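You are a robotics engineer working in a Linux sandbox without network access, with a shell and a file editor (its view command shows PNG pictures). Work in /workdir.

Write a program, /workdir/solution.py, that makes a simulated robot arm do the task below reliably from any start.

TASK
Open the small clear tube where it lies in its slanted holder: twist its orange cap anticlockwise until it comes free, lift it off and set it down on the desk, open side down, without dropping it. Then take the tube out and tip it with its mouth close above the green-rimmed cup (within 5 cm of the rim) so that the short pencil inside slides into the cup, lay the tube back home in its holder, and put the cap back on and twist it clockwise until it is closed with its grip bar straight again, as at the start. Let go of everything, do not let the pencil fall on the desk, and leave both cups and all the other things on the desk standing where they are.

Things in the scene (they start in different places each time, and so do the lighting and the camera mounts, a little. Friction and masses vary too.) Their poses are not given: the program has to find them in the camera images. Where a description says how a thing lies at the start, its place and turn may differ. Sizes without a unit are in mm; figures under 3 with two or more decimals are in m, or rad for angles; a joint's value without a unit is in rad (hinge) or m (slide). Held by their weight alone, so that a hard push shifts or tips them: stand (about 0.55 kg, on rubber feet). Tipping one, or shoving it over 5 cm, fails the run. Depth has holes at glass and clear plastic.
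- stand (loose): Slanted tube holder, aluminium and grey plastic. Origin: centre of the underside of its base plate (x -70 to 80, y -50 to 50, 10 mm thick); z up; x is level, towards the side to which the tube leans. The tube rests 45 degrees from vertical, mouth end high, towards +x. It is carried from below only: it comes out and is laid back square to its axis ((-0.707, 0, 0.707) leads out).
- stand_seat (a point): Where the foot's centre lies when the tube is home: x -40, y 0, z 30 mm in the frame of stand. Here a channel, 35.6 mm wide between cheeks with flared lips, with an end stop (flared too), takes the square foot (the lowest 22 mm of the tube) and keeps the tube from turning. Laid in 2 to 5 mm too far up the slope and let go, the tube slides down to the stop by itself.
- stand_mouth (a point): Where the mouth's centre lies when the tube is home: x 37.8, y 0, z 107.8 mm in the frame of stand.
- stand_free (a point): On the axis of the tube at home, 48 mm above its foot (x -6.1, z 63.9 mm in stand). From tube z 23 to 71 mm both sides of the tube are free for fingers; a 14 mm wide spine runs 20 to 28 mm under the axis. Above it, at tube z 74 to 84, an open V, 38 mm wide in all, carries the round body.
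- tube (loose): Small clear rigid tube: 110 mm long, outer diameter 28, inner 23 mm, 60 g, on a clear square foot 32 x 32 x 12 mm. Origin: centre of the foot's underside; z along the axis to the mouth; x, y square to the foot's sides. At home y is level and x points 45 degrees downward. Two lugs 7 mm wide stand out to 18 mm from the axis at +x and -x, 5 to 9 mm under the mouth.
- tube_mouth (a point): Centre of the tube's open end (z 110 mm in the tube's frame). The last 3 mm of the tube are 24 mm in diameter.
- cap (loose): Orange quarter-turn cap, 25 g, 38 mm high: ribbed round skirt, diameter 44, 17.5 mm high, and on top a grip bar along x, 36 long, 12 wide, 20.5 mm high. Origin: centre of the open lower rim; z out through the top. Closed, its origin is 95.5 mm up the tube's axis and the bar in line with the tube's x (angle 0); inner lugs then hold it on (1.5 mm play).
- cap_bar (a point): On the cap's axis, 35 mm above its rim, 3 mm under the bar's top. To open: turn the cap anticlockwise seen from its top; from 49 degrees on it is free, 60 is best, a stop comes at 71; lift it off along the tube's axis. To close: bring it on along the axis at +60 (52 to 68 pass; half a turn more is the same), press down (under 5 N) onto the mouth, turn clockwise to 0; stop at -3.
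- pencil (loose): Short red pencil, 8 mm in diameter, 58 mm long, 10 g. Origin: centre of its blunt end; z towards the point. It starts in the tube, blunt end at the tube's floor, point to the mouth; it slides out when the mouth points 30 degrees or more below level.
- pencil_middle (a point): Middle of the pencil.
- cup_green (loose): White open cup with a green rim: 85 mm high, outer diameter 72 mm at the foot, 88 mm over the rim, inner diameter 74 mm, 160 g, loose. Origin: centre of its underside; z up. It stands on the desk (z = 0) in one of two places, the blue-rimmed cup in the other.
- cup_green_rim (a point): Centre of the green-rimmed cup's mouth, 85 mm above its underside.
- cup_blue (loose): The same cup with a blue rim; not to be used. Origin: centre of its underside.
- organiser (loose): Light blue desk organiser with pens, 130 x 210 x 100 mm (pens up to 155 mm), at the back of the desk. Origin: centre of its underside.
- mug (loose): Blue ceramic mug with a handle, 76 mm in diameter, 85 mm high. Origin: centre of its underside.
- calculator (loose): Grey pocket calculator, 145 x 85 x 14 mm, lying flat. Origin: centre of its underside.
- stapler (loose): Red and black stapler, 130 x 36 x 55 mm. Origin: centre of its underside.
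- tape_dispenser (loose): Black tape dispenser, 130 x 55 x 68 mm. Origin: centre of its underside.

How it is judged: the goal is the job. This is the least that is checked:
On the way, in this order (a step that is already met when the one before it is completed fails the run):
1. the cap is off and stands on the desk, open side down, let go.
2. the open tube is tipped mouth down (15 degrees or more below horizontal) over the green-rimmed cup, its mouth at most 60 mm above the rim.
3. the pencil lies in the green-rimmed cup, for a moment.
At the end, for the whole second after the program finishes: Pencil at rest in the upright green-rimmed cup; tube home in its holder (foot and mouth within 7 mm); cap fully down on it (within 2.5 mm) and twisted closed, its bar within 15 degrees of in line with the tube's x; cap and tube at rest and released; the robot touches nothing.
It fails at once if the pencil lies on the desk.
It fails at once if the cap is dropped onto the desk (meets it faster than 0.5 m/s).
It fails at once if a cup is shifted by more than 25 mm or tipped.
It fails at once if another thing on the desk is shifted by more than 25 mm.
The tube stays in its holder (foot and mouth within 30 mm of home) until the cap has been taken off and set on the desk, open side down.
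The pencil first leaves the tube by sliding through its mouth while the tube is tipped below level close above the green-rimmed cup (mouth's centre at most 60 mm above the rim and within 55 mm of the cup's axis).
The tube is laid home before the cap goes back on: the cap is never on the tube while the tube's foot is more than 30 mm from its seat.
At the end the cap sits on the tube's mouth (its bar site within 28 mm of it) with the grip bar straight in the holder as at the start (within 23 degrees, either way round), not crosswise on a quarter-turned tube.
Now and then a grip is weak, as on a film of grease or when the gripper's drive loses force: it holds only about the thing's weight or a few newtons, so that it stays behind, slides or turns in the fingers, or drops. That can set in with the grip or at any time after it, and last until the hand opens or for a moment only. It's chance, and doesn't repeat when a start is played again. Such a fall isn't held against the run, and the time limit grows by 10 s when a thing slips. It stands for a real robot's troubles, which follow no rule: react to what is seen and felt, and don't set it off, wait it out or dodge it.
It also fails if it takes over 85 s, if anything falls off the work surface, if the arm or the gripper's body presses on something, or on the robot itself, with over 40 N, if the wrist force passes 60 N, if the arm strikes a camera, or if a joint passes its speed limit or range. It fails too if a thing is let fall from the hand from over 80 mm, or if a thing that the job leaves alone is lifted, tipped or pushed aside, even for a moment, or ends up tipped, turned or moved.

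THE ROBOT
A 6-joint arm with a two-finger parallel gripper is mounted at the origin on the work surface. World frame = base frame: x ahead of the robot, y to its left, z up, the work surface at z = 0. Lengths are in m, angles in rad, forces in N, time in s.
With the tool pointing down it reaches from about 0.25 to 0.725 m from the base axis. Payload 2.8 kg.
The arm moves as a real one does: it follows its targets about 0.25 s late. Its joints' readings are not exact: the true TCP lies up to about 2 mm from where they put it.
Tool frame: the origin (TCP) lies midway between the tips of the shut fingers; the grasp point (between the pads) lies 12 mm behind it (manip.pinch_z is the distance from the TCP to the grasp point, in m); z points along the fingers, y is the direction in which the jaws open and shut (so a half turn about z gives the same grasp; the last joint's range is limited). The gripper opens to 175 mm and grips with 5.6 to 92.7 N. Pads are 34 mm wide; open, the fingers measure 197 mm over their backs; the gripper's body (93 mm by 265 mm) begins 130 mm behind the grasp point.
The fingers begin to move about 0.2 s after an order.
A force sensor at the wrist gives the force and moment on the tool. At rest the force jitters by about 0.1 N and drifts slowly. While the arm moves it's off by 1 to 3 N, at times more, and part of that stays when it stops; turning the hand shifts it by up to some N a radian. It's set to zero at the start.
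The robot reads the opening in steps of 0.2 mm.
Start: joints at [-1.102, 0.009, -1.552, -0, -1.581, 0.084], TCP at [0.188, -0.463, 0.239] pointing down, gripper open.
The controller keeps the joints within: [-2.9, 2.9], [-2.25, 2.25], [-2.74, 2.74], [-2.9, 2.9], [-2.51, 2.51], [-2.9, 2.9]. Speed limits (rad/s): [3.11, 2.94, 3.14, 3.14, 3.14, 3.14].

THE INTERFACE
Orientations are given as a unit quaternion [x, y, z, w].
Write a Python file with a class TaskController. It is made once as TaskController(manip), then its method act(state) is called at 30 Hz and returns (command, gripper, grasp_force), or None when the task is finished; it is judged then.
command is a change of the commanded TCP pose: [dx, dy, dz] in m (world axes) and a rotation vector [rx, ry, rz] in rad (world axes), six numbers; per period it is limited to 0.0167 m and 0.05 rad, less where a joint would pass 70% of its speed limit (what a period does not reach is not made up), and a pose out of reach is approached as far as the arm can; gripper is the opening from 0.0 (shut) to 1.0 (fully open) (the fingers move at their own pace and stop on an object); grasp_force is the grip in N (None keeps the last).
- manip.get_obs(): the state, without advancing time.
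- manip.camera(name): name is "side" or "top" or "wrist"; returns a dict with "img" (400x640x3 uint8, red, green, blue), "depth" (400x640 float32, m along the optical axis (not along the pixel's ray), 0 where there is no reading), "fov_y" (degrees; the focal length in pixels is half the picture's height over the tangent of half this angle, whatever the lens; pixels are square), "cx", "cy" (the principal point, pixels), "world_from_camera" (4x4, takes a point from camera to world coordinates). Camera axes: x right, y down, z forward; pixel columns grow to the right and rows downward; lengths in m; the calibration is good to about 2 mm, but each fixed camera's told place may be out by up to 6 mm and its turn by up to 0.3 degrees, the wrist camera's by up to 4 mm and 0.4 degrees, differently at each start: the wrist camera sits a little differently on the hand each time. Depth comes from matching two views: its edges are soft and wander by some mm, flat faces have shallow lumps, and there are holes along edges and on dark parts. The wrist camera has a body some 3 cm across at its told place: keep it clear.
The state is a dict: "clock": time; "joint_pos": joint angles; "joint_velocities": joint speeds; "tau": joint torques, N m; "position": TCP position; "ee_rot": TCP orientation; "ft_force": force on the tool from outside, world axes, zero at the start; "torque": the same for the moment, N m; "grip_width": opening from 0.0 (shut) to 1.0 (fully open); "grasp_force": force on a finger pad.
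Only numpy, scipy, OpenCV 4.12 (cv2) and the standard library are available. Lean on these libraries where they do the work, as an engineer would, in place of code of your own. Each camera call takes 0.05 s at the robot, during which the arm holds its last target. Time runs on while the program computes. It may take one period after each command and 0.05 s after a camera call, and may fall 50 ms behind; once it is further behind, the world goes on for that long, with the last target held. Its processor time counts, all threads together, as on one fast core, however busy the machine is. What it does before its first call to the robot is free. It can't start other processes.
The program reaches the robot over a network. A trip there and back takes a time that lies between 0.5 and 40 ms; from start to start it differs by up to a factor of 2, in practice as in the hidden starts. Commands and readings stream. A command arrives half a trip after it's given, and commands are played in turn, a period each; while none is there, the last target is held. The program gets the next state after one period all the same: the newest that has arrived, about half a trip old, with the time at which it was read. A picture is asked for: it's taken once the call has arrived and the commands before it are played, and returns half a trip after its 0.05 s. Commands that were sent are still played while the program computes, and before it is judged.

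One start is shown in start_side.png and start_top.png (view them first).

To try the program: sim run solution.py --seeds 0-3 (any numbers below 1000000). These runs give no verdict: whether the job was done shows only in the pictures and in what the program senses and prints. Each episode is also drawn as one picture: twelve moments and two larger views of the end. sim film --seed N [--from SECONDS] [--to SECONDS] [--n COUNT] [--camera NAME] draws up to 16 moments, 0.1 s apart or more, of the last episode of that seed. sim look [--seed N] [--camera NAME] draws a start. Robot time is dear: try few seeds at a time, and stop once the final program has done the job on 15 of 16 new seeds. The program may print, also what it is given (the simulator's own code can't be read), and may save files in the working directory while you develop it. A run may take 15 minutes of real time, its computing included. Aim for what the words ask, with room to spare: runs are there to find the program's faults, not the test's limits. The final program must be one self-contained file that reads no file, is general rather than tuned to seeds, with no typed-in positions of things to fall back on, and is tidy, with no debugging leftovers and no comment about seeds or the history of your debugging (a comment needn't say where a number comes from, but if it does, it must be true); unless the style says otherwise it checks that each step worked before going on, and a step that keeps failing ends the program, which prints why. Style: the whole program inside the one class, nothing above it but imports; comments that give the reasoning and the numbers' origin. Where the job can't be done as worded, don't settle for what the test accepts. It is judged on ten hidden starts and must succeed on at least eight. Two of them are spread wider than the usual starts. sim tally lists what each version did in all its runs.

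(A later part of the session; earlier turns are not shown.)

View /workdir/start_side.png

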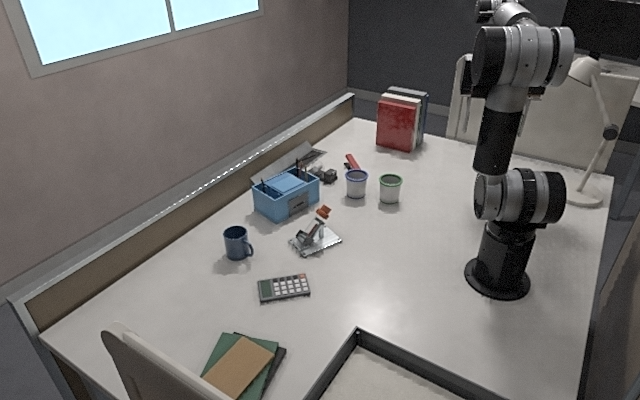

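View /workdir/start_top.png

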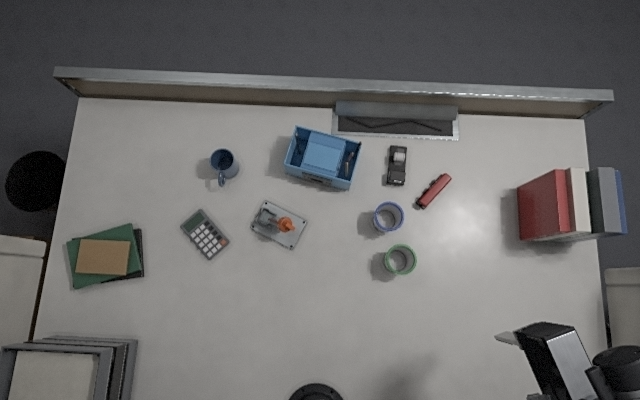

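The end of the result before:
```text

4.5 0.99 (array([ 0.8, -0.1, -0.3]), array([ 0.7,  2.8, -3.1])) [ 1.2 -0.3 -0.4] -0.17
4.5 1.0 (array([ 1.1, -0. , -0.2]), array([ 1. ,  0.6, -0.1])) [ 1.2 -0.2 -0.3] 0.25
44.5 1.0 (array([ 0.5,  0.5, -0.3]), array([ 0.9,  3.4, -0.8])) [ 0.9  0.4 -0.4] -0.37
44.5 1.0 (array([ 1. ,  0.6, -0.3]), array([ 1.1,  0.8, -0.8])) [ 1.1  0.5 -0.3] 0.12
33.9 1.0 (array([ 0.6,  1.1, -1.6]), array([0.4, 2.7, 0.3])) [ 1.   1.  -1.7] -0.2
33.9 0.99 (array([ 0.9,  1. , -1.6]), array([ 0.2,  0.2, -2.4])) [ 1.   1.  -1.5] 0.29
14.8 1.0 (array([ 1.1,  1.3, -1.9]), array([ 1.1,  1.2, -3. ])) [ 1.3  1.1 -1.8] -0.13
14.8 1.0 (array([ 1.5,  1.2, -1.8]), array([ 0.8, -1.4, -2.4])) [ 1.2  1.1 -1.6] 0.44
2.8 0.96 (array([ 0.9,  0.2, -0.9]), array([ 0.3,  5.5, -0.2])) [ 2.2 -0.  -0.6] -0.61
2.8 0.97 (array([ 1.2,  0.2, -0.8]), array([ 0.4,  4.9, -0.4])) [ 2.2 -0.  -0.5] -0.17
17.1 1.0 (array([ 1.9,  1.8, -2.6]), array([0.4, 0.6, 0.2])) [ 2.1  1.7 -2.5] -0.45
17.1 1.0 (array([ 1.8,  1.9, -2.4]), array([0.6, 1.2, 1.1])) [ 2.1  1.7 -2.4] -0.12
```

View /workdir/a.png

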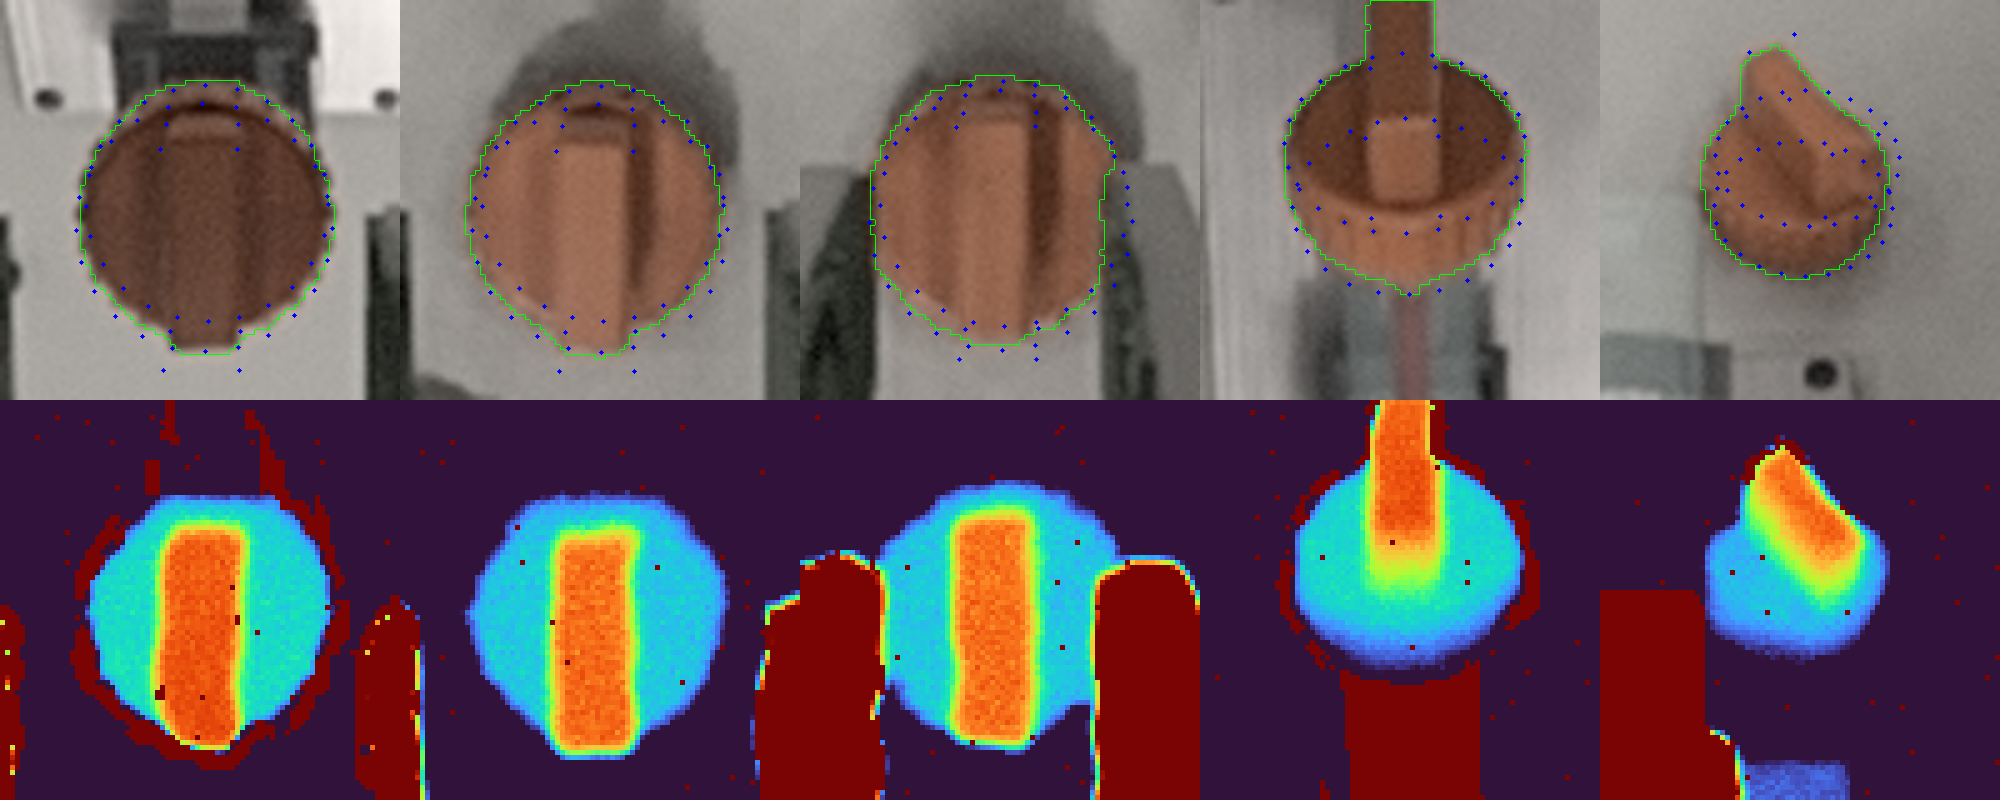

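```bash
cd /workdir; python3 - <<'E'
s=open('solution.py').read()
def rep(a,b):
    global s
    assert s.count(a)==1,a
    s=s.replace(a,b)
def between(a,b,new):
    global s
    i=s.index(a); j=s.index(b,i) if b else len(s)
    s=s[:i]+new+s[j:]
between("        self.cap_parts = [","        self.pixels =",'''        # Convex parts for the outlines: a few tenths under size, as edges are rounded or ribbed.
        self.cap_parts = [self._cylinder(.0214, 0, .0175), self._box(.0172, .006, .0175, .0377)]
        self.tube_parts = [self._cylinder(.0139, .012, .107), self._cylinder(.012, .107, .110),
                           self._box(.016, .016, 0, .012), self._box(.018, .0035, .101, .105)]
''')
between("        self.force = 30.","        self.job =",'''        self.mount = self.mount_fix = np.eye(4)     # wrist camera as told, and its correction
        self.stand = self.rim = self.obstacles = None
        self.cap = self.tube = None     # where they were last seen
        self.lost = False               # the thing being worked on has to be looked for
        self.held = None                # the hand's pose on the thing it holds
        self.held_width = None
        self.bumped = False
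        self.pencil_seen = False
''')
rep("self.STROKE, self.force","self.STROKE, self.GRIP_FORCE")
rep("    STROKE = .175\n","""    STROKE = .175
    GRIP_FORCE = 30.
    # The arm is stiff (some 15 N/mm) and 0.25 s late, so it may yield only slowly: m/s per N.
    GIVE = .0002
""")
between("        if self.held_width is not None and","    def _wait",'''        if self.held is not None and self._gap() < self.held_width - .006:
            self.held = None
            raise self.Setback("it slipped out of the fingers")
        was_bumped, self.bumped = self.bumped, np.linalg.norm(self.state["ft_force"]) > 22
        if self.bumped and not was_bumped:
            self.target, pushed_to = self._tf(*self.state["position"] - pose[:3, 3]) @ pose, pose
            yield np.r_[self.target[:3, 3] - pushed_to[:3, 3], 0, 0, 0]
            raise self.Setback("the hand bumped into something")

''')
between("        if self.bumped and not was_bumped:","    def _wait",'''        if self.bumped and not was_bumped:
            raise self.Setback("the hand bumped into something")

''')
rep('''        start = self.target if leave is None else leave
''','''        start = self.target if leave is None else leave
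        if leave is None and np.linalg.norm(goal[:3, 3] - start[:3, 3]) < .03:
            yield from self._move(goal, speed=.15)
            yield from self._settle(.0015)
            return
''')
between("    def _feel(","    # ------------------------------------------------------------------ pictures",'''    def _rest_force(self):
        """The force reading with the arm at rest. It drifts, so every contact gets its own zero."""
        yield from self._settle(.0007)
        readings = []
        for _ in range(4):
            readings.append(self.state["ft_force"])
            yield from self._step()
        return np.mean(readings, axis=0)

    def _feel(self, way, rest, stages):
        """Creep along way in stages of (length, speed, force limit), yielding sideways, until
        something pushes back. Returns whether it did."""
        start, pushes, aside = self.target, [0., 0.], np.zeros(3)
        steps = [(speed * self.DT, limit) for length, speed, limit in stages
                 for _ in range(round(length / speed / self.DT))]
        done = 0.
        for step, limit in steps + [(0., steps[-1][1])] * 8:    # the arm arrives 8 periods late
            done += step
            force = self.state["ft_force"] - rest
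            aside += self.GIVE * self.DT * (force - way * (force @ way))
            pushes.append(-force @ way)
            if min(pushes[-2:]) > limit or pushes[-1] > limit + 1.5:
                # The target has run ahead of the arm: take it back to the point of contact.
                done = min(done, (self.state["position"] - start[:3, 3]) @ way)
                yield from self._step(self._tf(*way * done + aside) @ start)
                return True
            yield from self._step(self._tf(*way * done + aside) @ start)
        return False

    def _grip(self, pose, grip, width):
        """Go in to a thing of this width and close on it gently. Returns the force at rest."""
        self.opening = width + .022
        yield from self._move(pose @ grip, speed=.1)
        rest = yield from self._rest_force()
        gaps = []
        for _ in range(45):
            self.opening = max(0., self.opening - .003)
            yield from self._step()
            gaps.append(self._gap())
            if len(gaps) > 10 and gaps[-4] - gaps[-1] < .0003 and gaps[-1] < width + .004:
                break
        self.opening = 0.
        if abs(self._gap() - width) > .004:
            raise self.Setback(f"the jaws closed to {self._gap() * 1e3:.0f} mm, "
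                               f"not {width * 1e3:.0f}")
        self.held, self.held_width = grip, self._gap()
        return rest

    def _release(self, back=.045):
        """Open by 22 mm, enough to let go and too little to hit anything, and draw back."""
        self.held = None
        self.opening = min(max(self._gap(), .012) + .022, self.STROKE)
        for _ in range(30):
            yield from self._step()
            if self._gap() > self.opening - .006:
                break
        self.opening = max(self.opening, .05)   # clears the view of the cap
        yield from self._move(self.target @ self._tf(z=-back), speed=.15)
        yield from self._settle(.002)

''')
rep('''    def _clearance(self, pose, fingers):''','''    def _clearance(self, pose, fingers, things):''')
rep('''            close = self.obstacles[self.obstacles[:, 2] >''','''            close = things[things[:, 2] >''')
rep('''    def _ease(self, poses):
        """1 if all poses are comfortable, under 0 if one collides or is out of range."""
        fingers = [[0, 0, -.07], [.017, .038, .07]]
''','''    def _ease(self, poses, at_stand):
        """1 if all poses are comfortable, under 0 if one collides or is out of range.
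        The stand counts as an obstacle unless the work is at the stand."""
        fingers = [[0, 0, -.07], [.017, .038, .07]]
        things = self.obstacles
        if not at_stand:
            plate = np.mgrid[-.07:.081:.01, -.05:.051:.01, .01:.02:1].reshape(3, -1).T
            tube = np.vstack([self._cylinder(.019, z, z + .01) for z in np.arange(0, .11, .02)])
            things = np.vstack([things, self._apply(self.stand, plate),
                                self._apply(self._home(), tube)])
''')
rep("self._clearance(pose, fingers) / .02","self._clearance(pose, fingers, things) / .02")
rep("def _choose(self, what, options, poses_of):","def _choose(self, what, options, poses_of, at_stand=False):")
rep("self._ease(poses_of(option))","self._ease(poses_of(option), at_stand)")
rep('''            if min(self._clearance(self._from_coords(c), fingers) for c in line) > .015:''','''            if all(self._clearance(self._from_coords(c), fingers, self.obstacles) > .015
                   for c in line):''')
rep('''        self.mount = np.eye(4)
        view = self._look()
''','''        view = self._look()
''')
rep('''np.linalg.inv(hand) @ view["pose"]''','''np.linalg.inv(hand) @ view["world_from_camera"]''')
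rep('''        self.top_bias = np.median(cloud[(abs(cloud[:, 2]) < .025) & (abs(cloud[:, 1]) < .4), 2])
        cloud[:, 2] -= self.top_bias
''','''        desk = np.median(cloud[(abs(cloud[:, 2]) < .025) & (abs(cloud[:, 1]) < .4), 2])
        cloud[:, 2] -= desk     # the top camera's height is off by several mm
''')
rep("- self.top_bias - .115","- desk - .115")
rep("self._box(.026, .133, -.2, -.139)","self._box(.023, .133, -.2, -.14)")
rep('''            finger = self._box(.0175, .0065, -.14, 0)
            for part in (finger + [0, self._gap() / 2 + .0055, 0],
                         finger - [0, self._gap() / 2 + .0055, 0],''','''            finger = self._box(.017, .0055, -.14, -.001)
            for part in (finger + [0, self._gap() / 2 + .005, 0],
                         finger - [0, self._gap() / 2 + .005, 0],''')
between("    def _cap_errors(",None,'''    def _cap_errors(self, view, near, radius=.05):
        """Misfit of a cap pose to the orange outline and to the depth inside it."""
        mask = self._near(view, self._orange(view), near, radius)
        mask = np.any([np.zeros_like(mask)] + self._blobs(mask, 120), axis=0)
        outline = self._outline(mask, view["free"])
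        points = self._points(view, ndimage.binary_erosion(mask, iterations=3))
        points = points[::len(points) // 150 + 1]
        if len(outline) < 20 or len(points) < 10:
            raise self.Setback("the cap is not where it should be")

        def errors(pose):
            p = self._apply(np.linalg.inv(pose), points)
            radial = np.hypot(p[:, 0], p[:, 1])
            skirt = self._solid_distance(np.c_[radial - .0214, abs(p[:, 2] - .00875) - .00875])
            hollow = np.maximum(radial - .0185, p[:, 2] - .0145)
            bar = self._solid_distance(abs(p - [0, 0, .02775]) - [.018, .006, .01025])
            depth = np.minimum(np.maximum(skirt, -hollow), bar)
            return np.r_[self._outline_error(view, self.cap_parts, pose, outline), depth / .002]
        return errors

    def _tube_errors(self, views, near, radius=.085):
        """Misfit of a tube pose to the hole that it leaves in the depth pictures."""
        outlines = []
        for view in views:
            blobs = self._blobs(self._near(view, self._holes(view), near, radius), 300)
            # Other clear things leave holes too: take the one nearest to the expected place.
            centre = self._project(view, near)
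            blobs.sort(key=lambda blob: np.linalg.norm(self.pixels[blob] - centre, axis=1).min())
            uncovered = view["free"] & ~self._orange(view)
            outlines.append(self._outline(blobs[0], uncovered, 200) if blobs else [])
        if min(map(len, outlines)) < 30:
            raise self.Setback("the tube is not where it should be")
        return lambda pose: np.concatenate([self._outline_error(v, self.tube_parts, pose, o)
                                            for v, o in zip(views, outlines)])

    def _middle(self, tube):
        return self._apply(tube, [0, 0, self.TUBE_LENGTH / 2])

    def _tube_is_home(self, view):
        """Whether the tube's outline is that of a tube at home, foot and mouth within 4 mm."""
        self._find_stand(view)
        home = self._home()
        try:
            errors = self._tube_errors([view], self._middle(home))
        except self.Setback:
            return False
        # Distance from the camera shows only in the outline's size, so it is held tighter.
        tube, share = self._fit(errors, home, [.001, .005, .005, .05, .01, 0])
        ends = [[0, 0, 0], [0, 0, self.TUBE_LENGTH]]
        off = (self._apply(tube, ends) - self._apply(home, ends)) @ home[:3, 1:3]
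        self._note("home", share, home, tube)
        return share > .8 and np.linalg.norm(off, axis=1).max() < .004

    def _cap_on_tube(self, cap):
        """The angle by which the cap is open, or None if it is not on the tube at home."""
        local = np.linalg.inv(self._seat()) @ cap
        if np.hypot(*local[:2, 3]) > .007 or abs(local[2, 3]) > .016 or local[2, 2] < .93:
            return None
        # The bar looks the same half a turn on; the stops are at -3 and 71 degrees.
        return self._wrap(np.arctan2(local[1, 0], local[0, 0]) - .6, np.pi) + .6

    def _refit_cap(self, view):
        """Measure again a cap that stands upright or sits on the tube, at about self.cap."""
        errors = self._cap_errors(view, self._apply(self.cap, [0, 0, .015]))
        turns = [self.cap @ self._tf(rz=turn) for turn in np.radians(np.arange(-75, 91, 15))]
        cap, share = self._best_fit(errors, turns, [.01, .01, .005, 0, 0, .2])
        self._note("cap", share, self.cap, cap)
        if share < .8:
            raise self.Setback("the cap does not sit as it should")
        self.cap = cap

    def _in_hand(self, view, errors):
        """The hand's pose on the held thing. Flat jaws let it slide along the pads and swivel.
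        Returns that pose and how far the thing has slid and swivelled since self.held."""
        back = np.linalg.inv(self.held)
        guesses = [view["hand"] @ self._tf(z=slide - self.pinch, ry=swivel) @ self._tf(z=self.pinch)
                   for swivel in np.radians([0, -20, 20, -45, 45]) for slide in (0, .01)]
        pose, share = self._best_fit(lambda hand: errors(hand @ back), guesses,
                                     [.01, .001, .005, 0, .1, 0])
        slip = np.linalg.inv(pose) @ view["hand"]
        self._note("held", share, np.eye(4), slip)
        if share < .6:
            raise self.Setback("the thing in the fingers does not look as it should")
        return (self.held @ slip, np.linalg.norm(slip[[0, 2], 3]),
                np.linalg.norm(self._turn(np.eye(4), slip)))

    def _cap_slipped(self, view):
        """Whether the cap has moved in the fingers. They hide most of it, so the pose that it
        was gripped in is trusted unless the picture clearly differs."""
        held, slid, swivel = self._in_hand(view, self._cap_errors(view, view["hand"][:3, 3]))
        slipped = slid > .003 or swivel > np.radians(9)
        if slipped:
            self.held = held
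        return slipped

    def _track_tube(self, view):
        """Measure the tube in the fingers again. Returns whether it has slipped."""
        errors = self._tube_errors([view], self._middle(view["hand"] @ np.linalg.inv(self.held)))
        self.held, slid, swivel = self._in_hand(view, errors)
        return slid > .006 or swivel > np.radians(9)

    def _red_area(self, view, corners):
        """Area in square mm of pencil red inside the outline of some world points. The test is
        mild, since the tube's wall and the cup's shade both pale the colour."""
        inside = np.zeros((400, 640), np.uint8)
        cv2.fillConvexPoly(inside, cv2.convexHull(np.int32(self._project(view, corners))), 1)
        red, green, blue = cv2.split(cv2.GaussianBlur(np.float32(view["img"]), (0, 0), 1))
        reddish = (red > 1.12 * green + 3) & (red - green > 2 * (green - blue))
        size = np.linalg.norm(corners.mean(0) - view["pose"][:3, 3]) / view["focal"] * 1e3
        return (reddish & (inside & view["free"] > 0)).sum() * size ** 2

    def _pencil_in_cup(self, view):
        """Red seen through the cup's mouth, on its floor."""
        floor = self._cylinder(.03, .004, .01) + self.rim * [1, 1, 0]
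        mouth = self._project(view, self._cylinder(.035, 0, 0) + self.rim)
        through = np.zeros((400, 640), np.uint8)
        cv2.fillConvexPoly(through, cv2.convexHull(np.int32(mouth)), 1)
        area = self._red_area({**view, "free": view["free"] & through}, floor)
        print("  cup red", round(area))
        return area > 60      # the whole pencil is 460

    # ------------------------------------------------------------------ looking for a lost thing

    def _hover(self, point, aside=0.):
        """Hold the wrist camera over a point, with the fingers out of its view, and look."""
        yaw = self._bearings(self.target)[1]
        poses = [self._tf(*point[:2], .19, rz=yaw + turn) @ self._tf(-.05, aside, rx=np.pi)
                 for turn in (0, .6, -.6, 1.5, -1.5)]
        yield from self._travel(self._choose("look", poses, lambda pose: [pose], at_stand=True))
        return self._look()

    def _cap_blobs(self, view):
        """Centres of orange blobs of the cap's size; keys and pens are smaller or thinner."""
        centres = []
        for blob in self._blobs(self._orange(view) & (view["free"] > 0), 30):
            points = self._points(view, blob)
            if len(points) > 15:
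                pixel = np.median(view["depth"][blob]) / view["focal"]
                thickness = 2 * cv2.distanceTransform(np.uint8(blob), cv2.DIST_L2, 3).max() * pixel
                centre = np.median(points, axis=0)
                if .018 < thickness < .055 and blob.sum() * pixel ** 2 < .0026 and centre[2] < .16:
                    # What is seen is the surface: the middle lies about 12 mm behind it.
                    ray = centre - view["pose"][:3, 3]
                    centres.append(centre + .012 * ray / np.linalg.norm(ray))
        return centres

    def _search_cap(self):
        """Find the cap in whatever pose: from here if it shows, else from above it."""
        view, last = self._look(), self.state["position"]
        turns = [self._tf(rz=heading) @ self._tf(ry=tilt) @ self._tf(rz=spin) @ self._tf(z=-.016)
                 for tilt, count in ((0, 1), (45, 8), (90, 12), (128, 12), (180, 1))
                 for tilt in [np.radians(tilt)]
                 for heading in np.linspace(0, 2 * np.pi, count, endpoint=False)
                 for spin in np.radians([0, 45, 90, 135])]
        for attempt in range(3):
            for centre in self._cap_blobs(view):
                if attempt == 0 and np.linalg.norm(centre - last) > .1:
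                    continue    # too far off to be measured well
                errors = self._cap_errors(view, centre, .04)
                guesses = [self._tf(*centre) @ turn for turn in turns]
                cap, share = self._best_fit(errors, guesses, [.01] * 3 + [.4] * 3, keep=4)
                self._note("search", share, np.eye(4), cap)
                if share > .8:
                    return cap
            seen = (self._cap_blobs(view) + self._cap_blobs(self._look("top"))
                    + self._cap_blobs(self._look("side")))
            last = min(seen, key=lambda centre: np.linalg.norm(centre - last), default=last)
            view = yield from self._hover(last, .05 * attempt)
        raise self.Setback("the cap is nowhere to be seen")

    def _search_tube(self):
        """Find the tube in whatever pose. Its hole has no depth, so that takes two views."""
        last = self.state["position"]
        if self._tube_is_home(self._look()):
            return self._home()
        views = []
        for aside in (.045, -.045):
            views.append((yield from self._hover(last, aside)))
        self._find_stand(views[1])
        blobs = self._blobs(self._holes(views[0]) & (views[0]["free"] > 0), 1200)
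        fits = []
        for blob in blobs[:3]:
            spots = self.pixels[blob]
            centre = spots.mean(0)
            axis = np.linalg.eigh(np.cov(spots.T))[1][:, 1]
            guesses = []
            # The long side of the hole gives the heading; slope, height and roll are tried out.
            for slope, z in ((0, .016), (12, .03), (25, .04), (25, .06), (45, .07), (0, .07)):
                middle, ahead = self._on_level(views[0], np.array([centre, centre + axis]), z)
                heading = np.arctan2(*(ahead - middle)[1::-1])
                guesses += [self._tf(*middle, rz=heading + end)
                            @ self._tf(ry=np.radians(90 - slope))
                            @ self._tf(z=-self.TUBE_LENGTH / 2, rz=roll)
                            for end in (0, np.pi) for roll in (0, np.pi / 2)]
            try:
                errors = self._tube_errors(views, self._on_level(views[0], centre, .03), .1)
            except self.Setback:
                continue
            fits.append(self._best_fit(errors, guesses, [.02] * 3 + [.3] * 3, keep=6))
            self._note("search", fits[-1][1], np.eye(4), fits[-1][0])
            if fits[-1][1] > .85:
                break
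        tube, share = max(fits, key=lambda fit: fit[1], default=(None, 0))
        if share < .7:
            raise self.Setback("the tube is nowhere to be seen")
        # The tube is the same half a turn on: let its x point downward, as at home.
        return tube if tube[2, 0] < 0 else tube @ self._tf(rz=np.pi)

    # ------------------------------------------------------------------ handling the cap

    def _cap_grip(self):
        """The hand's pose on the bar for twisting. It sits 6 mm off centre so that the camera
        sees the cap past the fingers. Leaning along the bar eases the reach, but the fingertips
        must then stay higher for their corners to clear the skirt."""
        grips = [self._tf(rz=flip) @ self._tf(-.006, 0, self.CAP_GRIP + .016 * abs(np.sin(lean)),
                                              ry=lean * np.cos(flip)) @ self._tf(rx=np.pi)
                 for lean in np.radians([0, -12, 12, -24, 24]) for flip in (0, np.pi)]
        return self._choose("turn the cap", grips, lambda grip: [
            self._seat(angle, lift) @ grip for angle in (0, self.OPEN_ANGLE) for lift in (0, .045)],
            at_stand=True)

    def _parking(self):
        """Places on the desk around the stand, nearest the tube's mouth first."""
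        return [self._at_height(self.stand, 0) @ self._tf(x, y, rz=turn) for turn in (.5, 1.5, -.5)
                for x, y in ((.13, -.04), (.13, .04), (.08, -.11), (.18, 0), (.08, .11),
                             (0, -.12), (.16, -.12))]

    def _set_down(self, pose, leave=None):
        """Carry the held thing to where it rests at pose, feel for the desk, and let go."""
        yield from self._travel(self._tf(z=.02) @ pose @ self.held, leave, .16)
        if self.held_width < .02:   # held by the bar, the cap can be checked on the way down
            self._cap_slipped(self._look())
        yield from self._move(self._tf(z=.004) @ pose @ self.held, speed=.08)
        rest = yield from self._rest_force()
        touched = yield from self._feel(np.array([0, 0, -1.]), rest, [(.011, .005, 1.2)])
        self._note("down", touched, pose @ self.held, self._hand_pose())
        # Without a touch it has slid up in a weak grip, and is on the desk all the same.
        yield from self._release()

    def _park_cap(self, leave=None):
        spot = self._choose("set the cap down", self._parking(), lambda s: [s @ self.held])
        yield from self._set_down(spot, leave)
        self.cap = spot
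        self._refit_cap(self._look())

    def _right_cap(self):
        """Stand up a cap that lies on its side or top. The jaws take the skirt across and the
        hand swings over by up to 100 degrees; the cap's own weight does what may be left."""
        axis = self.cap[:3, 2]
        tilt = np.arccos(np.clip(axis[2], -1, 1))
        lying = self._tf(*self._apply(self.cap, [0, 0, .014]), rz=np.arctan2(axis[1], axis[0]))

        def hand_at(lean, flip):
            hand = lying @ self._tf(ry=lean) @ self._tf(z=-.008, rz=flip) @ self._tf(rx=np.pi)
            return self._off_desk(hand)

        leans = [min(tilt / 2, np.radians(limit)) for limit in (50, 35, 20, 0)]
        lean, flip = self._choose("pick the cap up", [(a, f) for a in leans for f in (0, np.pi)],
                                  lambda option: [hand_at(*option)])
        hand = hand_at(lean, flip)
        swung = self._tf(ry=max(-tilt, -lean - np.radians(52))) @ np.linalg.inv(lying)
        low = self._apply(swung @ self.cap, np.vstack(self.cap_parts))[:, 2].min()
        places = [lying @ self._tf(z=-lying[2, 3])] + [
            spot @ self._tf(rz=turn) for spot in self._parking()[:7] for turn in (0, 1.6, 3.1, 4.7)]
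        place = self._choose("stand the cap up", places,
                             lambda p: [p @ self._tf(z=-low) @ swung @ hand])
        goal = self._off_desk(place @ self._tf(z=-low) @ swung @ hand)
        self.opening = .066
        yield from self._travel(hand @ self._tf(z=-.05))
        yield from self._grip(hand, np.eye(4), .043)
        yield from self._set_down(goal, self._tf(z=.02) @ hand, place is places[0])

    def _off_desk(self, hand):
        """The hand pose, raised if need be to keep the fingertips' corners 3 mm off the desk."""
        low = hand[2, 3] - .017 * abs(hand[2, 0]) - .037 * abs(hand[2, 1])
        return self._tf(z=max(0, .003 - low)) @ hand

    def _recover_cap(self):
        """After a setback: find the cap, and stand it up if it has fallen over."""
        for _ in range(3):
            cap = self.cap = yield from self._search_cap()
            angle = self._cap_on_tube(cap)
            if angle is not None:
                self.cap = self._seat(angle, (np.linalg.inv(self._seat()) @ cap)[2, 3])
            elif cap[2, 2] > .95:
                self.cap = self._tf(*cap[:3, 3], rz=np.arctan2(cap[1, 0], cap[0, 0]))
            else:
                yield from self._right_cap()
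                continue
            self.lost = False
            return
        raise self.Setback("the cap will not stand")

    def _take_cap(self):
        """Grip the cap by its bar, on the tube or on the desk. Returns the force at rest."""
        grip = self._cap_grip()
        on_tube = self._cap_on_tube(self.cap) is not None
        if not on_tube:
            self.cap = self._choose("grip the cap", [self.cap, self.cap @ self._tf(rz=np.pi)],
                                    lambda cap: [cap @ grip])
        self.opening = .05
        yield from self._travel(self.cap @ self._tf(z=.045) @ grip)
        view = self._look()
        if on_tube:
            self._find_stand(view)
        self._refit_cap(view)
        return (yield from self._grip(self.cap, grip, .012))

    def _twist(self, goal, rest, press):
        """Turn the held cap about its own axis to the angle goal, pressing with so many N.
        The hand yields to other forces, so as not to pry the tube out of its holder."""
        cap, shift = self.target @ np.linalg.inv(self.held), np.zeros(3)
        angle = goal - self._cap_on_tube(cap)
        count = round((.5 + abs(angle)) / self.DT)
        for t in np.minimum(np.arange(1, count + 11) / count, 1):
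            shift += self.GIVE * self.DT * (self.state["ft_force"] - rest - press * cap[:3, 2])
            self.cap = self._tf(*shift) @ cap @ self._tf(rz=angle * t * t * (3 - 2 * t))
            yield from self._step(self.cap @ self.held)
        if self._gap() > self.held_width + .002:
            yield from self._release()
            raise self.Setback("the bar pried the jaws open")

    # ------------------------------------------------------------------ handling the tube

    def _pouring(self, heading, slope):
        """Tube pose over the cup. The mouth stays 12 mm short of the cup's axis, since the
        pencil flies on, and sinks from 48 to 25 mm over the rim as the foot rises."""
        height = np.interp(slope, self.SLOPES[::-1], np.linspace(.025, .048, len(self.SLOPES)))
        return (self._tf(*self.rim, rz=heading) @ self._tf(-.012, 0, height, ry=np.pi / 2 - slope)
                @ self._tf(z=-self.TUBE_LENGTH))

    def _tube_grips(self):
        """Hand poses on the tube, best first: square to it with the camera on the mouth's
        side, then more upright, then with the camera on the foot's side."""
        return [self._tf(z=self.TUBE_GRIP, ry=np.pi / 2 + lean) @ self._tf(z=self.pinch, rz=flip)
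                for flip in (np.pi, 0) for lean in np.radians([0, 12, 24, 32])]

    def _roll_tube(self):
        """Roll a fallen tube whose lugs lie level onto the next side of its foot, for it must
        go home with the lugs upright. The hand's body allows 32 degrees to either side."""
        heading = np.arctan2(self.tube[1, 2], self.tube[0, 2])
        level = self._tf(*self.tube[:3, 3], rz=heading) @ self._tf(ry=np.pi / 2)

        def hands(option):
            grip, roll = option
            return [self._off_desk(level @ self._tf(rz=r) @ grip @ self._tf(z=-.006))
                    for r in (roll, -roll)]

        options = [(grip, roll) for grip in self._tube_grips()[::4] for roll in (.56, -.56)]
        start, end = hands(self._choose("roll the tube over", options, hands))
        self.opening = .05
        yield from self._travel(start @ self._tf(z=-.05))
        yield from self._grip(start, np.eye(4), .028)
        yield from self._set_down(end, self._tf(z=.015) @ start, True)

    def _take_tube(self):
        """Grip the tube, at home or wherever it has fallen, and lift it clear."""
        for _ in range(2):
            if self.lost:
                self.tube = yield from self._search_tube()
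            if abs(self.tube[2, 0]) > abs(self.tube[2, 1]):
                break
            yield from self._roll_tube()
        else:
            raise self.Setback("the tube lies with its lugs level")
        self.lost = False
        tube, home = self.tube, self._home()
        in_holder = np.linalg.norm(self._middle(tube) - self._middle(home)) < .03
        out = self._tf(-.06)
        grip = self._choose("grip the tube", self._tube_grips(), lambda g: [
            pose @ shift @ g for pose in (home, tube) for shift in (np.eye(4), out)], at_stand=True)
        self.opening = .052
        yield from self._travel(tube @ out @ grip)
        view = self._look()
        if self._tube_is_home(view):
            tube = self._home()
        else:
            errors = self._tube_errors([view], self._middle(tube))
            tube, share = self._fit(errors, tube, [.002, .008, .008, .1, .03, 0])
            if share < .7:
                raise self.Setback("the tube does not lie as expected")
            grip = np.linalg.inv(tube) @ self._off_desk(tube @ grip)
        yield from self._grip(tube, grip, .028)
        # A short lift first: a tube that stays behind is then still in its place.
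        yield from self._move(tube @ self._tf(-.014, 0, .001) @ grip, speed=.06)
        yield from self._settle(.002)
        if self._track_tube(self._look()):
            yield from self._move(tube @ self._tf(-.001, 0, .002) @ grip, speed=.06)
            yield from self._settle(.002)
            yield from self._release(.06)
            raise self.Setback("the tube slipped as it was lifted")
        return tube @ self._tf(-.045, 0, .002) @ grip if in_holder else self._tf(z=.04) @ self.target

    # ------------------------------------------------------------------ the steps

    def _locate(self):
        """Find the scene, and the stand exactly from above."""
        if self.stand is None:
            self._calibrate()
            self._survey()
        self.opening = .06
        down = [self.stand @ self._tf(-.02, 0, .19, rz=turn) @ self._tf(rx=np.pi)
                for turn in (0, .5, -.5)]
        yield from self._travel(self._choose("look", down, lambda pose: [pose], at_stand=True))
        view = self._look()
        cap = self._cap_errors(view, self._seat()[:3, 3], .06)
        tube = self._tube_errors([view], self._middle(self._home()))
        home, seat = (np.linalg.inv(self.stand) @ pose for pose in (self._home(), self._seat()))
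        self.stand, _ = self._fit(lambda pose: np.r_[cap(pose @ seat), tube(pose @ home)],
                                  self.stand, [.02, .02, 0, 0, 0, .3])
        if self._find_stand(view) < 2:
            raise self.Setback("the stand's screws are not where they should be")
        self.cap, self.tube, self.lost = self._seat(), self._home(), False

    def _uncap(self):
        """Twist the cap off and stand it on the desk."""
        leave = None
        if self.held is None:
            if self.lost:
                yield from self._recover_cap()
            if self.cap[2, 3] < .005:
                return      # it fell, and stands on the desk now
            rest = yield from self._take_cap()
            grip = self.held
            if self._cap_on_tube(self.cap) is not None:
                yield from self._twist(self.OPEN_ANGLE, rest, press=0)
                # A short lift first: a cap that stays behind is then still on the tube.
                yield from self._move(self.cap @ self._tf(z=.008) @ grip, speed=.05)
                yield from self._settle(.0015)
                if self._cap_slipped(self._look()):
                    yield from self._move(self.cap @ self._tf(z=.003) @ grip, speed=.05)
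                    yield from self._release()
                    raise self.Setback("the cap slipped as it was lifted")
            leave = self.cap @ self._tf(z=.045) @ grip
        yield from self._park_cap(leave)

    def _pour(self):
        """Take the tube to the green cup and tip the pencil into it."""
        leave = None
        if self.held is None:
            leave = yield from self._take_tube()
        lean = np.arctan2(self.stand[1, 0], self.stand[0, 0])
        headings = lean + np.radians([0, 25, -25, 50, -50, 75, -75, 100, 130, 160])
        heading = self._choose("pour", headings, lambda h: [
            self._pouring(h, slope) @ self.held for slope in self.SLOPES[::3]])
        yield from self._travel(self._pouring(heading, self.SLOPES[0]) @ self.held, leave, .16)
        view = self._look()
        self._track_tube(view)
        rim = self._find_rim(view, self.rim)
        self.rim = self.rim if rim is None else rim
        arc = [self._pouring(heading, slope) @ self.held for slope in self.SLOPES]
        yield from self._move(*arc, spin=.9)
        yield from self._wait(.7)
        yield from self._move(*arc[::-1])
        yield from self._settle(.003)
        view = self._look()
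        self._track_tube(view)
        self.pencil_seen = self._pencil_in_cup(view)
        bore = self._apply(view["hand"] @ np.linalg.inv(self.held), self._cylinder(.01, .012, .07))
        print("  tube red", round(self._red_area(view, bore)))
        if not self.pencil_seen and self._red_area(view, bore) > 120:
            raise self.Setback("the pencil is still in the tube")

    def _lay_home(self):
        """Lay the tube into its holder, 3 mm up the slope, from where it slides to the stop."""
        leave = None
        if self.held is None:
            self.tube = yield from self._search_tube()
            self.lost = False
            if np.allclose(self.tube, self._home()):
                return
            leave = yield from self._take_tube()
        yield from self._travel(self._home() @ self._tf(-.04, 0, .003) @ self.held, leave, .17)
        view = self._look()
        self._find_stand(view)
        self._track_tube(view)
        home = self._home()
        yield from self._move(home @ self._tf(-.04, 0, .003) @ self.held,
                              home @ self._tf(-.006, 0, .003) @ self.held, speed=.08)
        rest = yield from self._rest_force()
        touched = yield from self._feel(home[:3, 0], rest, [(.011, .007, 1.2)])
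        self._note("laid", touched, home @ self.held, self._hand_pose())
        yield from self._release(.06)
        if not self._tube_is_home(self._look()):
            raise self.Setback("the tube did not settle in its holder")
        self.pencil_seen = self._pencil_in_cup(self._look("top")) or self.pencil_seen

    def _recap(self):
        """Put the cap on at the open angle, press it down and twist it closed."""
        if self.held is not None:       # held since a try that failed: take it afresh
            yield from self._park_cap()
        if self.lost:
            yield from self._recover_cap()
        rest = yield from self._take_cap()
        if self._cap_on_tube(self.cap) is None:
            yield from self._travel(self._seat(self.OPEN_ANGLE, .028) @ self.held,
                                    self._tf(z=.02) @ self.target, .16)
            view = self._look()
            self._find_stand(view)
            if self._cap_slipped(view):
                raise self.Setback("the cap has moved in the fingers")
            # The cap's rim meets the mouth 14.5 mm short of its seat.
            yield from self._move(self._seat(self.OPEN_ANGLE, .018) @ self.held, speed=.08)
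            rest = yield from self._rest_force()
        seat = self._seat()

        def lift():
            return (np.linalg.inv(seat) @ self.target @ np.linalg.inv(self.held))[2, 3]

        # Briskly over the mouth, then slowly enough for the press to stay under 5 N.
        stages = [(max(0, lift() - .003), .015, 3.), (.008, .003, 1.2)]
        touched = yield from self._feel(-seat[:3, 2], rest, stages)
        print("  press", touched, round(lift() * 1e3, 1))
        if lift() > .003:
            yield from self._move(self._tf(*seat[:3, 2] * (.035 - lift())) @ self.target, speed=.06)
            raise self.Setback("the cap did not go down onto the mouth")
        yield from self._twist(0, rest, press=2 * touched)
        yield from self._release()
        view = self._look()
        self._find_stand(view)
        self._refit_cap(view)
        self._note("end", 1, self._seat(), self.cap)
        angle = self._cap_on_tube(self.cap)
        if (angle is None or abs(angle) > np.radians(9)
                or (np.linalg.inv(self._seat()) @ self.cap)[2, 3] > .003):
            raise self.Setback("the cap is not closed")

    def _note(self, what, share, a, b):
        d = np.linalg.inv(a) @ b
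        print(f"  {self.state['clock']:.1f} {what} {share:.2f}", np.round(d[:3, 3] * 1e3, 1),
              np.degrees(self._turn(np.eye(4), d)).round(1))

    def _back_off(self):
        """After a setback: take the load off a blocked hand, and clear an empty one away."""
        if self.bumped:
            yield from self._move(self._hand_pose() @ self._tf(z=-.01), speed=.1)
        if self.held is None:
            self.lost = True
            if self._gap() < .045:
                yield from self._release(.03)
            yield from self._wait(.3)   # lets a falling thing come to rest

    def _job(self):
        for name, step in (("finding the things", self._locate), ("opening the tube", self._uncap),
                           ("pouring", self._pour), ("laying the tube home", self._lay_home),
                           ("closing the tube", self._recap)):
            for attempt in range(self.TRIES):
                try:
                    if attempt:
                        yield from self._back_off()
                    yield from step()
                    break
                except self.Setback as why:
                    print(f"{self.state['clock']:.1f} s, {name}: {why}")
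            else:
                print(f"Stopped: {name} failed {self.TRIES} times.")
                return
        print("Done." if self.pencil_seen else
              "Done, but the pencil was only seen to have left the tube, not seen in the cup.")
''')
rep('''    def _set_down(self, pose, leave=None):
        """Carry the held thing to where it rests at pose, feel for the desk, and let go."""
        yield from self._travel(self._tf(z=.02) @ pose @ self.held, leave, .16)
''','''    def _set_down(self, pose, leave=None, on_the_spot=False):
        """Carry the held thing to where it rests at pose, feel for the desk, and let go."""
        above = self._tf(z=.02) @ pose @ self.held
        yield from self._move(leave, above) if on_the_spot else self._travel(above, leave, .16)
''')
rep('''    def _holes(view, size):''','''    def _holes(view):''')
rep("np.ones((size, size), np.uint8)","np.ones((3, 3), np.uint8)")
rep("self._holes(view, 3)","self._holes(view)")
rep("    TUBE_GRIP =","    SLOPES = np.radians(np.linspace(15, -45, 7))    # of the pour; the pencil slides at -30\n    TUBE_GRIP =")
open('solution.py','w').write(s)
E
sh go.sh 1-4
```

```text
seed 1: stopped at 85.00 s: out of time (85.0 s, 0.43 s of it while the program computed)
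  peaks (forces smoothed over 0.04 s; joint_speed as a share of its limit): {'wrist_N': 13.67, 'joint_speed': 0.55}
  printed:
    id 1799216413257
      4.9 cap 1.00 [ 0.5  0.1 -0.8] [-0. -0. -0.]
      9.4 held 0.83 [2.2 3.1 0.1] [0.  0.1 0. ]
      11.8 held 0.99 [-1.   0.1  0. ] [ 0.   1.6 -0. ]
      14.4 down 1.00 [0.  0.1 1.3] [-0.  0. -0.]
      15.6 cap 0.99 [ 0.5  0.1 -1.9] [ 0.   0.  -0.1]
      18.1 home 0.98 [ 3.8  0.4 -0.5] [ 0.   0.1 -0. ]
      21.0 held 0.97 [-0.2 -0.4  0.6] [ 0.   0.9 -0. ]
      24.0 held 0.98 [ 0.   0.  -0.1] [-0.   0.1  0. ]
      27.8 held 0.98 [ 0.   0.  -0.3] [ 0.   0.4 -0. ]
      cup red 16
      tube red 0
      30.5 held 0.98 [ 0.  0. -0.] [-0.  0. -0.]
      32.9 laid 1.00 [ 3.4  0.  -1.1] [-0.  0.  0.]
      34.2 home 0.99 [ 3.3 -0.   0.1] [-0. -0.  0.]
      cup red 96
      36.8 cap 1.00 [ 0.  -0.2  0.1] [ 0.   0.  -1.7]
      41.0 held 0.79 [3.4 3.2 0.2] [-0.   0.1  0. ]
    41.0 s, closing the tube: the cap has moved in the fingers
      43.2 held 1.00 [-3.6 -2.8 -0.3] [-0.   0.7 -0. ]
      45.8 down 1.00 [0.1 0.1 1.2] [-0.  0. -0.]
      47.0 cap 0.99 [-0.1 -0.4 -1.6] [ 0.   0.  -1.9]
      50.4 cap 0.99 [-1.1  0.1  0.1] [0.  0.  1.7]
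    56.0 s, closing the tube: the cap is not where it should be
      58.2 held 0.97 [-0.1  0.2  0.2] [-0.   1.9  0. ]
      60.8 down 1.00 [0.1 0.2 1.5] [-0.  0. -0.]
      62.0 cap 0.98 [-0.3  0.1 -1.8] [ 0.   0.  -0.1]
      62.4 cap 0.98 [-0.1  0.  -0. ] [0.  0.  0.7]
    66.7 s, closing the tube: the cap is not where it should be
      68.8 held 0.99 [-0.2  0.2  0.1] [0.  1.3 0. ]
      71.5 down 1.00 [0.1 0.1 1.9] [-0.  0. -0.]
      72.7 cap 0.98 [-0.   0.2 -1.7] [ 0.   0.  -2.8]
      73.3 cap 0.98 [ 0.1  0.  -0.1] [0.  0.  3.9]
    77.6 s, closing the tube: the cap is not where it should be
      79.8 held 0.99 [-0.2  0.2  0.2] [ 0.   1.6 -0. ]
      82.4 down 1.00 [0.1 0.1 1.6] [-0.  0. -0.]
      83.6 cap 0.98 [ 0.1 -0.  -1.9] [0.  0.  1.4]
      84.0 cap 1.00 [-0.   0.1  0. ] [ 0.   0.  -0.8]
seed 2: ran (48.1 s, 0.41 s of it while the program computed)
  peaks (forces smoothed over 0.04 s; joint_speed as a share of its limit): {'wrist_N': 13.69, 'joint_speed': 0.55}
  printed:
    id 1799216413254
      5.0 cap 0.97 [ 2.1 -0.7  0.6] [-0.   0.  -0.9]
      9.6 held 0.91 [-0.2 -0.2 -0.2] [0.  0.7 0. ]
      12.2 held 0.99 [-0.5 -0.3 -0.2] [ 0.   1.3 -0. ]
      14.5 down 1.00 [ 0.1 -0.   0.2] [-0.  0. -0.]
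      15.7 cap 1.00 [-0.3  0.2 -0.7] [ 0.   0.  -0.3]
      18.0 home 1.00 [ 2.8 -0.5  0.1] [-0.1  0.   0. ]
      21.0 held 0.99 [-0.4 -0.4 -2.9] [0.  0.8 0. ]
      23.5 held 0.97 [-0.1 -0.   0.4] [ 0. -0.  0.]
      27.3 held 0.98 [-0.1  0.  -0.5] [ 0.  -0.3 -0. ]
      cup red 356
      tube red 0
      29.7 held 0.98 [ 0.1 -0.   0.1] [0.  0.1 0. ]
      32.2 laid 1.00 [ 3.1 -0.1 -1.1] [0. 0. 0.]
      33.6 home 1.00 [1.7 0.3 0.1] [ 0.2  0.  -0. ]
      cup red 433
      36.0 cap 1.00 [0.1 0.  0.2] [ 0.   0.  -0.1]
      40.3 held 0.93 [-0.4 -0.1 -0.6] [ 0.  -0.3 -0. ]
      press True 0.5
      46.7 cap 1.00 [ 1.3 -0.4 -1.2] [-0.  -0.  -1.2]
      46.7 end 1.00 [ 1.5 -0.8  0.5] [ 0.2  0.  -1.4]
    Done.
seed 3: ran (46.98 s, 0.73 s of it while the program computed)
  peaks (forces smoothed over 0.04 s; joint_speed as a share of its limit): {'wrist_N': 11.45, 'joint_speed': 0.56}
  printed:
    id 1799216413254
      4.7 cap 1.00 [ 1.5 -0.7  1.1] [-0.  -0.  -1.7]
      9.3 held 0.89 [-0.5 -0.4 -0.3] [-0.   1.4  0. ]
      11.9 held 0.95 [-0.6 -0.6 -0.3] [-0.  1.  0.]
      14.0 down 1.00 [ 0.1 -0.  -0.7] [-0.  0. -0.]
      15.2 cap 0.99 [0.4 0.1 0.1] [ 0.   0.  -0.3]
      17.6 home 1.00 [1.3 0.4 0.1] [0.7 0.  0. ]
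      20.5 held 0.98 [ 0.2 -0.6 -1.3] [0.  2.4 0. ]
      22.9 held 0.98 [-0.  -0.   0.1] [-0.  0. -0.]
      26.6 held 0.97 [-0.   0.   0.5] [-0.  -0.1 -0. ]
      cup red 32
      tube red 0
      28.9 held 0.95 [-0.  -0.   0.3] [-0.  -0.1 -0. ]
      31.2 laid 1.00 [ 3.4 -0.  -1.2] [0. 0. 0.]
      32.6 home 0.94 [1.9 0.2 0.1] [0.4 0.1 0. ]
      cup red 346
      35.1 cap 1.00 [ 0.  -0.1  0.1] [ 0.   0.  -0.3]
      39.3 held 0.90 [ 0.1 -0.2 -0.4] [-0.   0.5 -0. ]
      press True 1.2
      45.5 cap 1.00 [ 2.1 -0.1 -1.2] [-0.   0.  -1.1]
      45.5 end 1.00 [ 2.1 -0.1  1. ] [-0.2 -0.  -0.9]
    Done.
seed 4: ran (48.03 s, 0.73 s of it while the program computed)
  peaks (forces smoothed over 0.04 s; joint_speed as a share of its limit): {'wrist_N': 11.16, 'joint_speed': 0.56}
  printed:
    id 1799216413255
      5.1 cap 1.00 [ 1.8 -0.5  0.1] [ 0.  -0.   1.3]
      9.7 held 0.97 [-0.2  0.1  0. ] [ 0.   2.3 -0. ]
      12.4 held 0.99 [-0.1  0.5 -0.2] [ 0.   1.2 -0. ]
      14.6 down 1.00 [ 0.  -0.1 -0.6] [-0.  0. -0.]
      15.8 cap 1.00 [0.4 0.3 0.2] [ 0.   0.  -2.3]
      18.2 home 0.97 [ 2.  -0.3 -0.6] [ 0.1  0.  -0. ]
      21.1 held 0.95 [ 0.4 -0.3  1.2] [ 0.  2. -0.]
      23.5 held 0.97 [-0. -0.  0.] [-0. -0.  0.]
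      27.3 held 0.97 [-0.   0.   0.1] [-0.  -0.1  0. ]
      cup red 138
      tube red 0
      29.6 held 0.98 [ 0. -0.  0.] [-0.   0.1  0. ]
      31.8 laid 1.00 [ 3.5 -0.1 -2.5] [0. 0. 0.]
      33.2 home 0.99 [ 0.5 -0.2 -0.4] [0.4 0.1 0. ]
      cup red 194
      35.8 cap 1.00 [0.  0.1 0.1] [0.  0.  1.3]
      40.3 held 0.96 [-0.  -0.  -0.3] [-0.   2.6 -0. ]
      press True 1.0
      46.5 cap 0.98 [ 2.3 -0.4 -1. ] [ 0.  -0.   0.2]
      46.5 end 1.00 [ 1.6 -0.2  1.1] [-0.   0.   0.2]
    Done.
seed 1 drawn, picture: /workdir/pics/film_14_1.png
seed 2 drawn, picture: /workdir/pics/film_14_2.png
seed 3 drawn, picture: /workdir/pics/film_14_3.png
seed 4 drawn, picture: /workdir/pics/film_14_4.png
4 run
```

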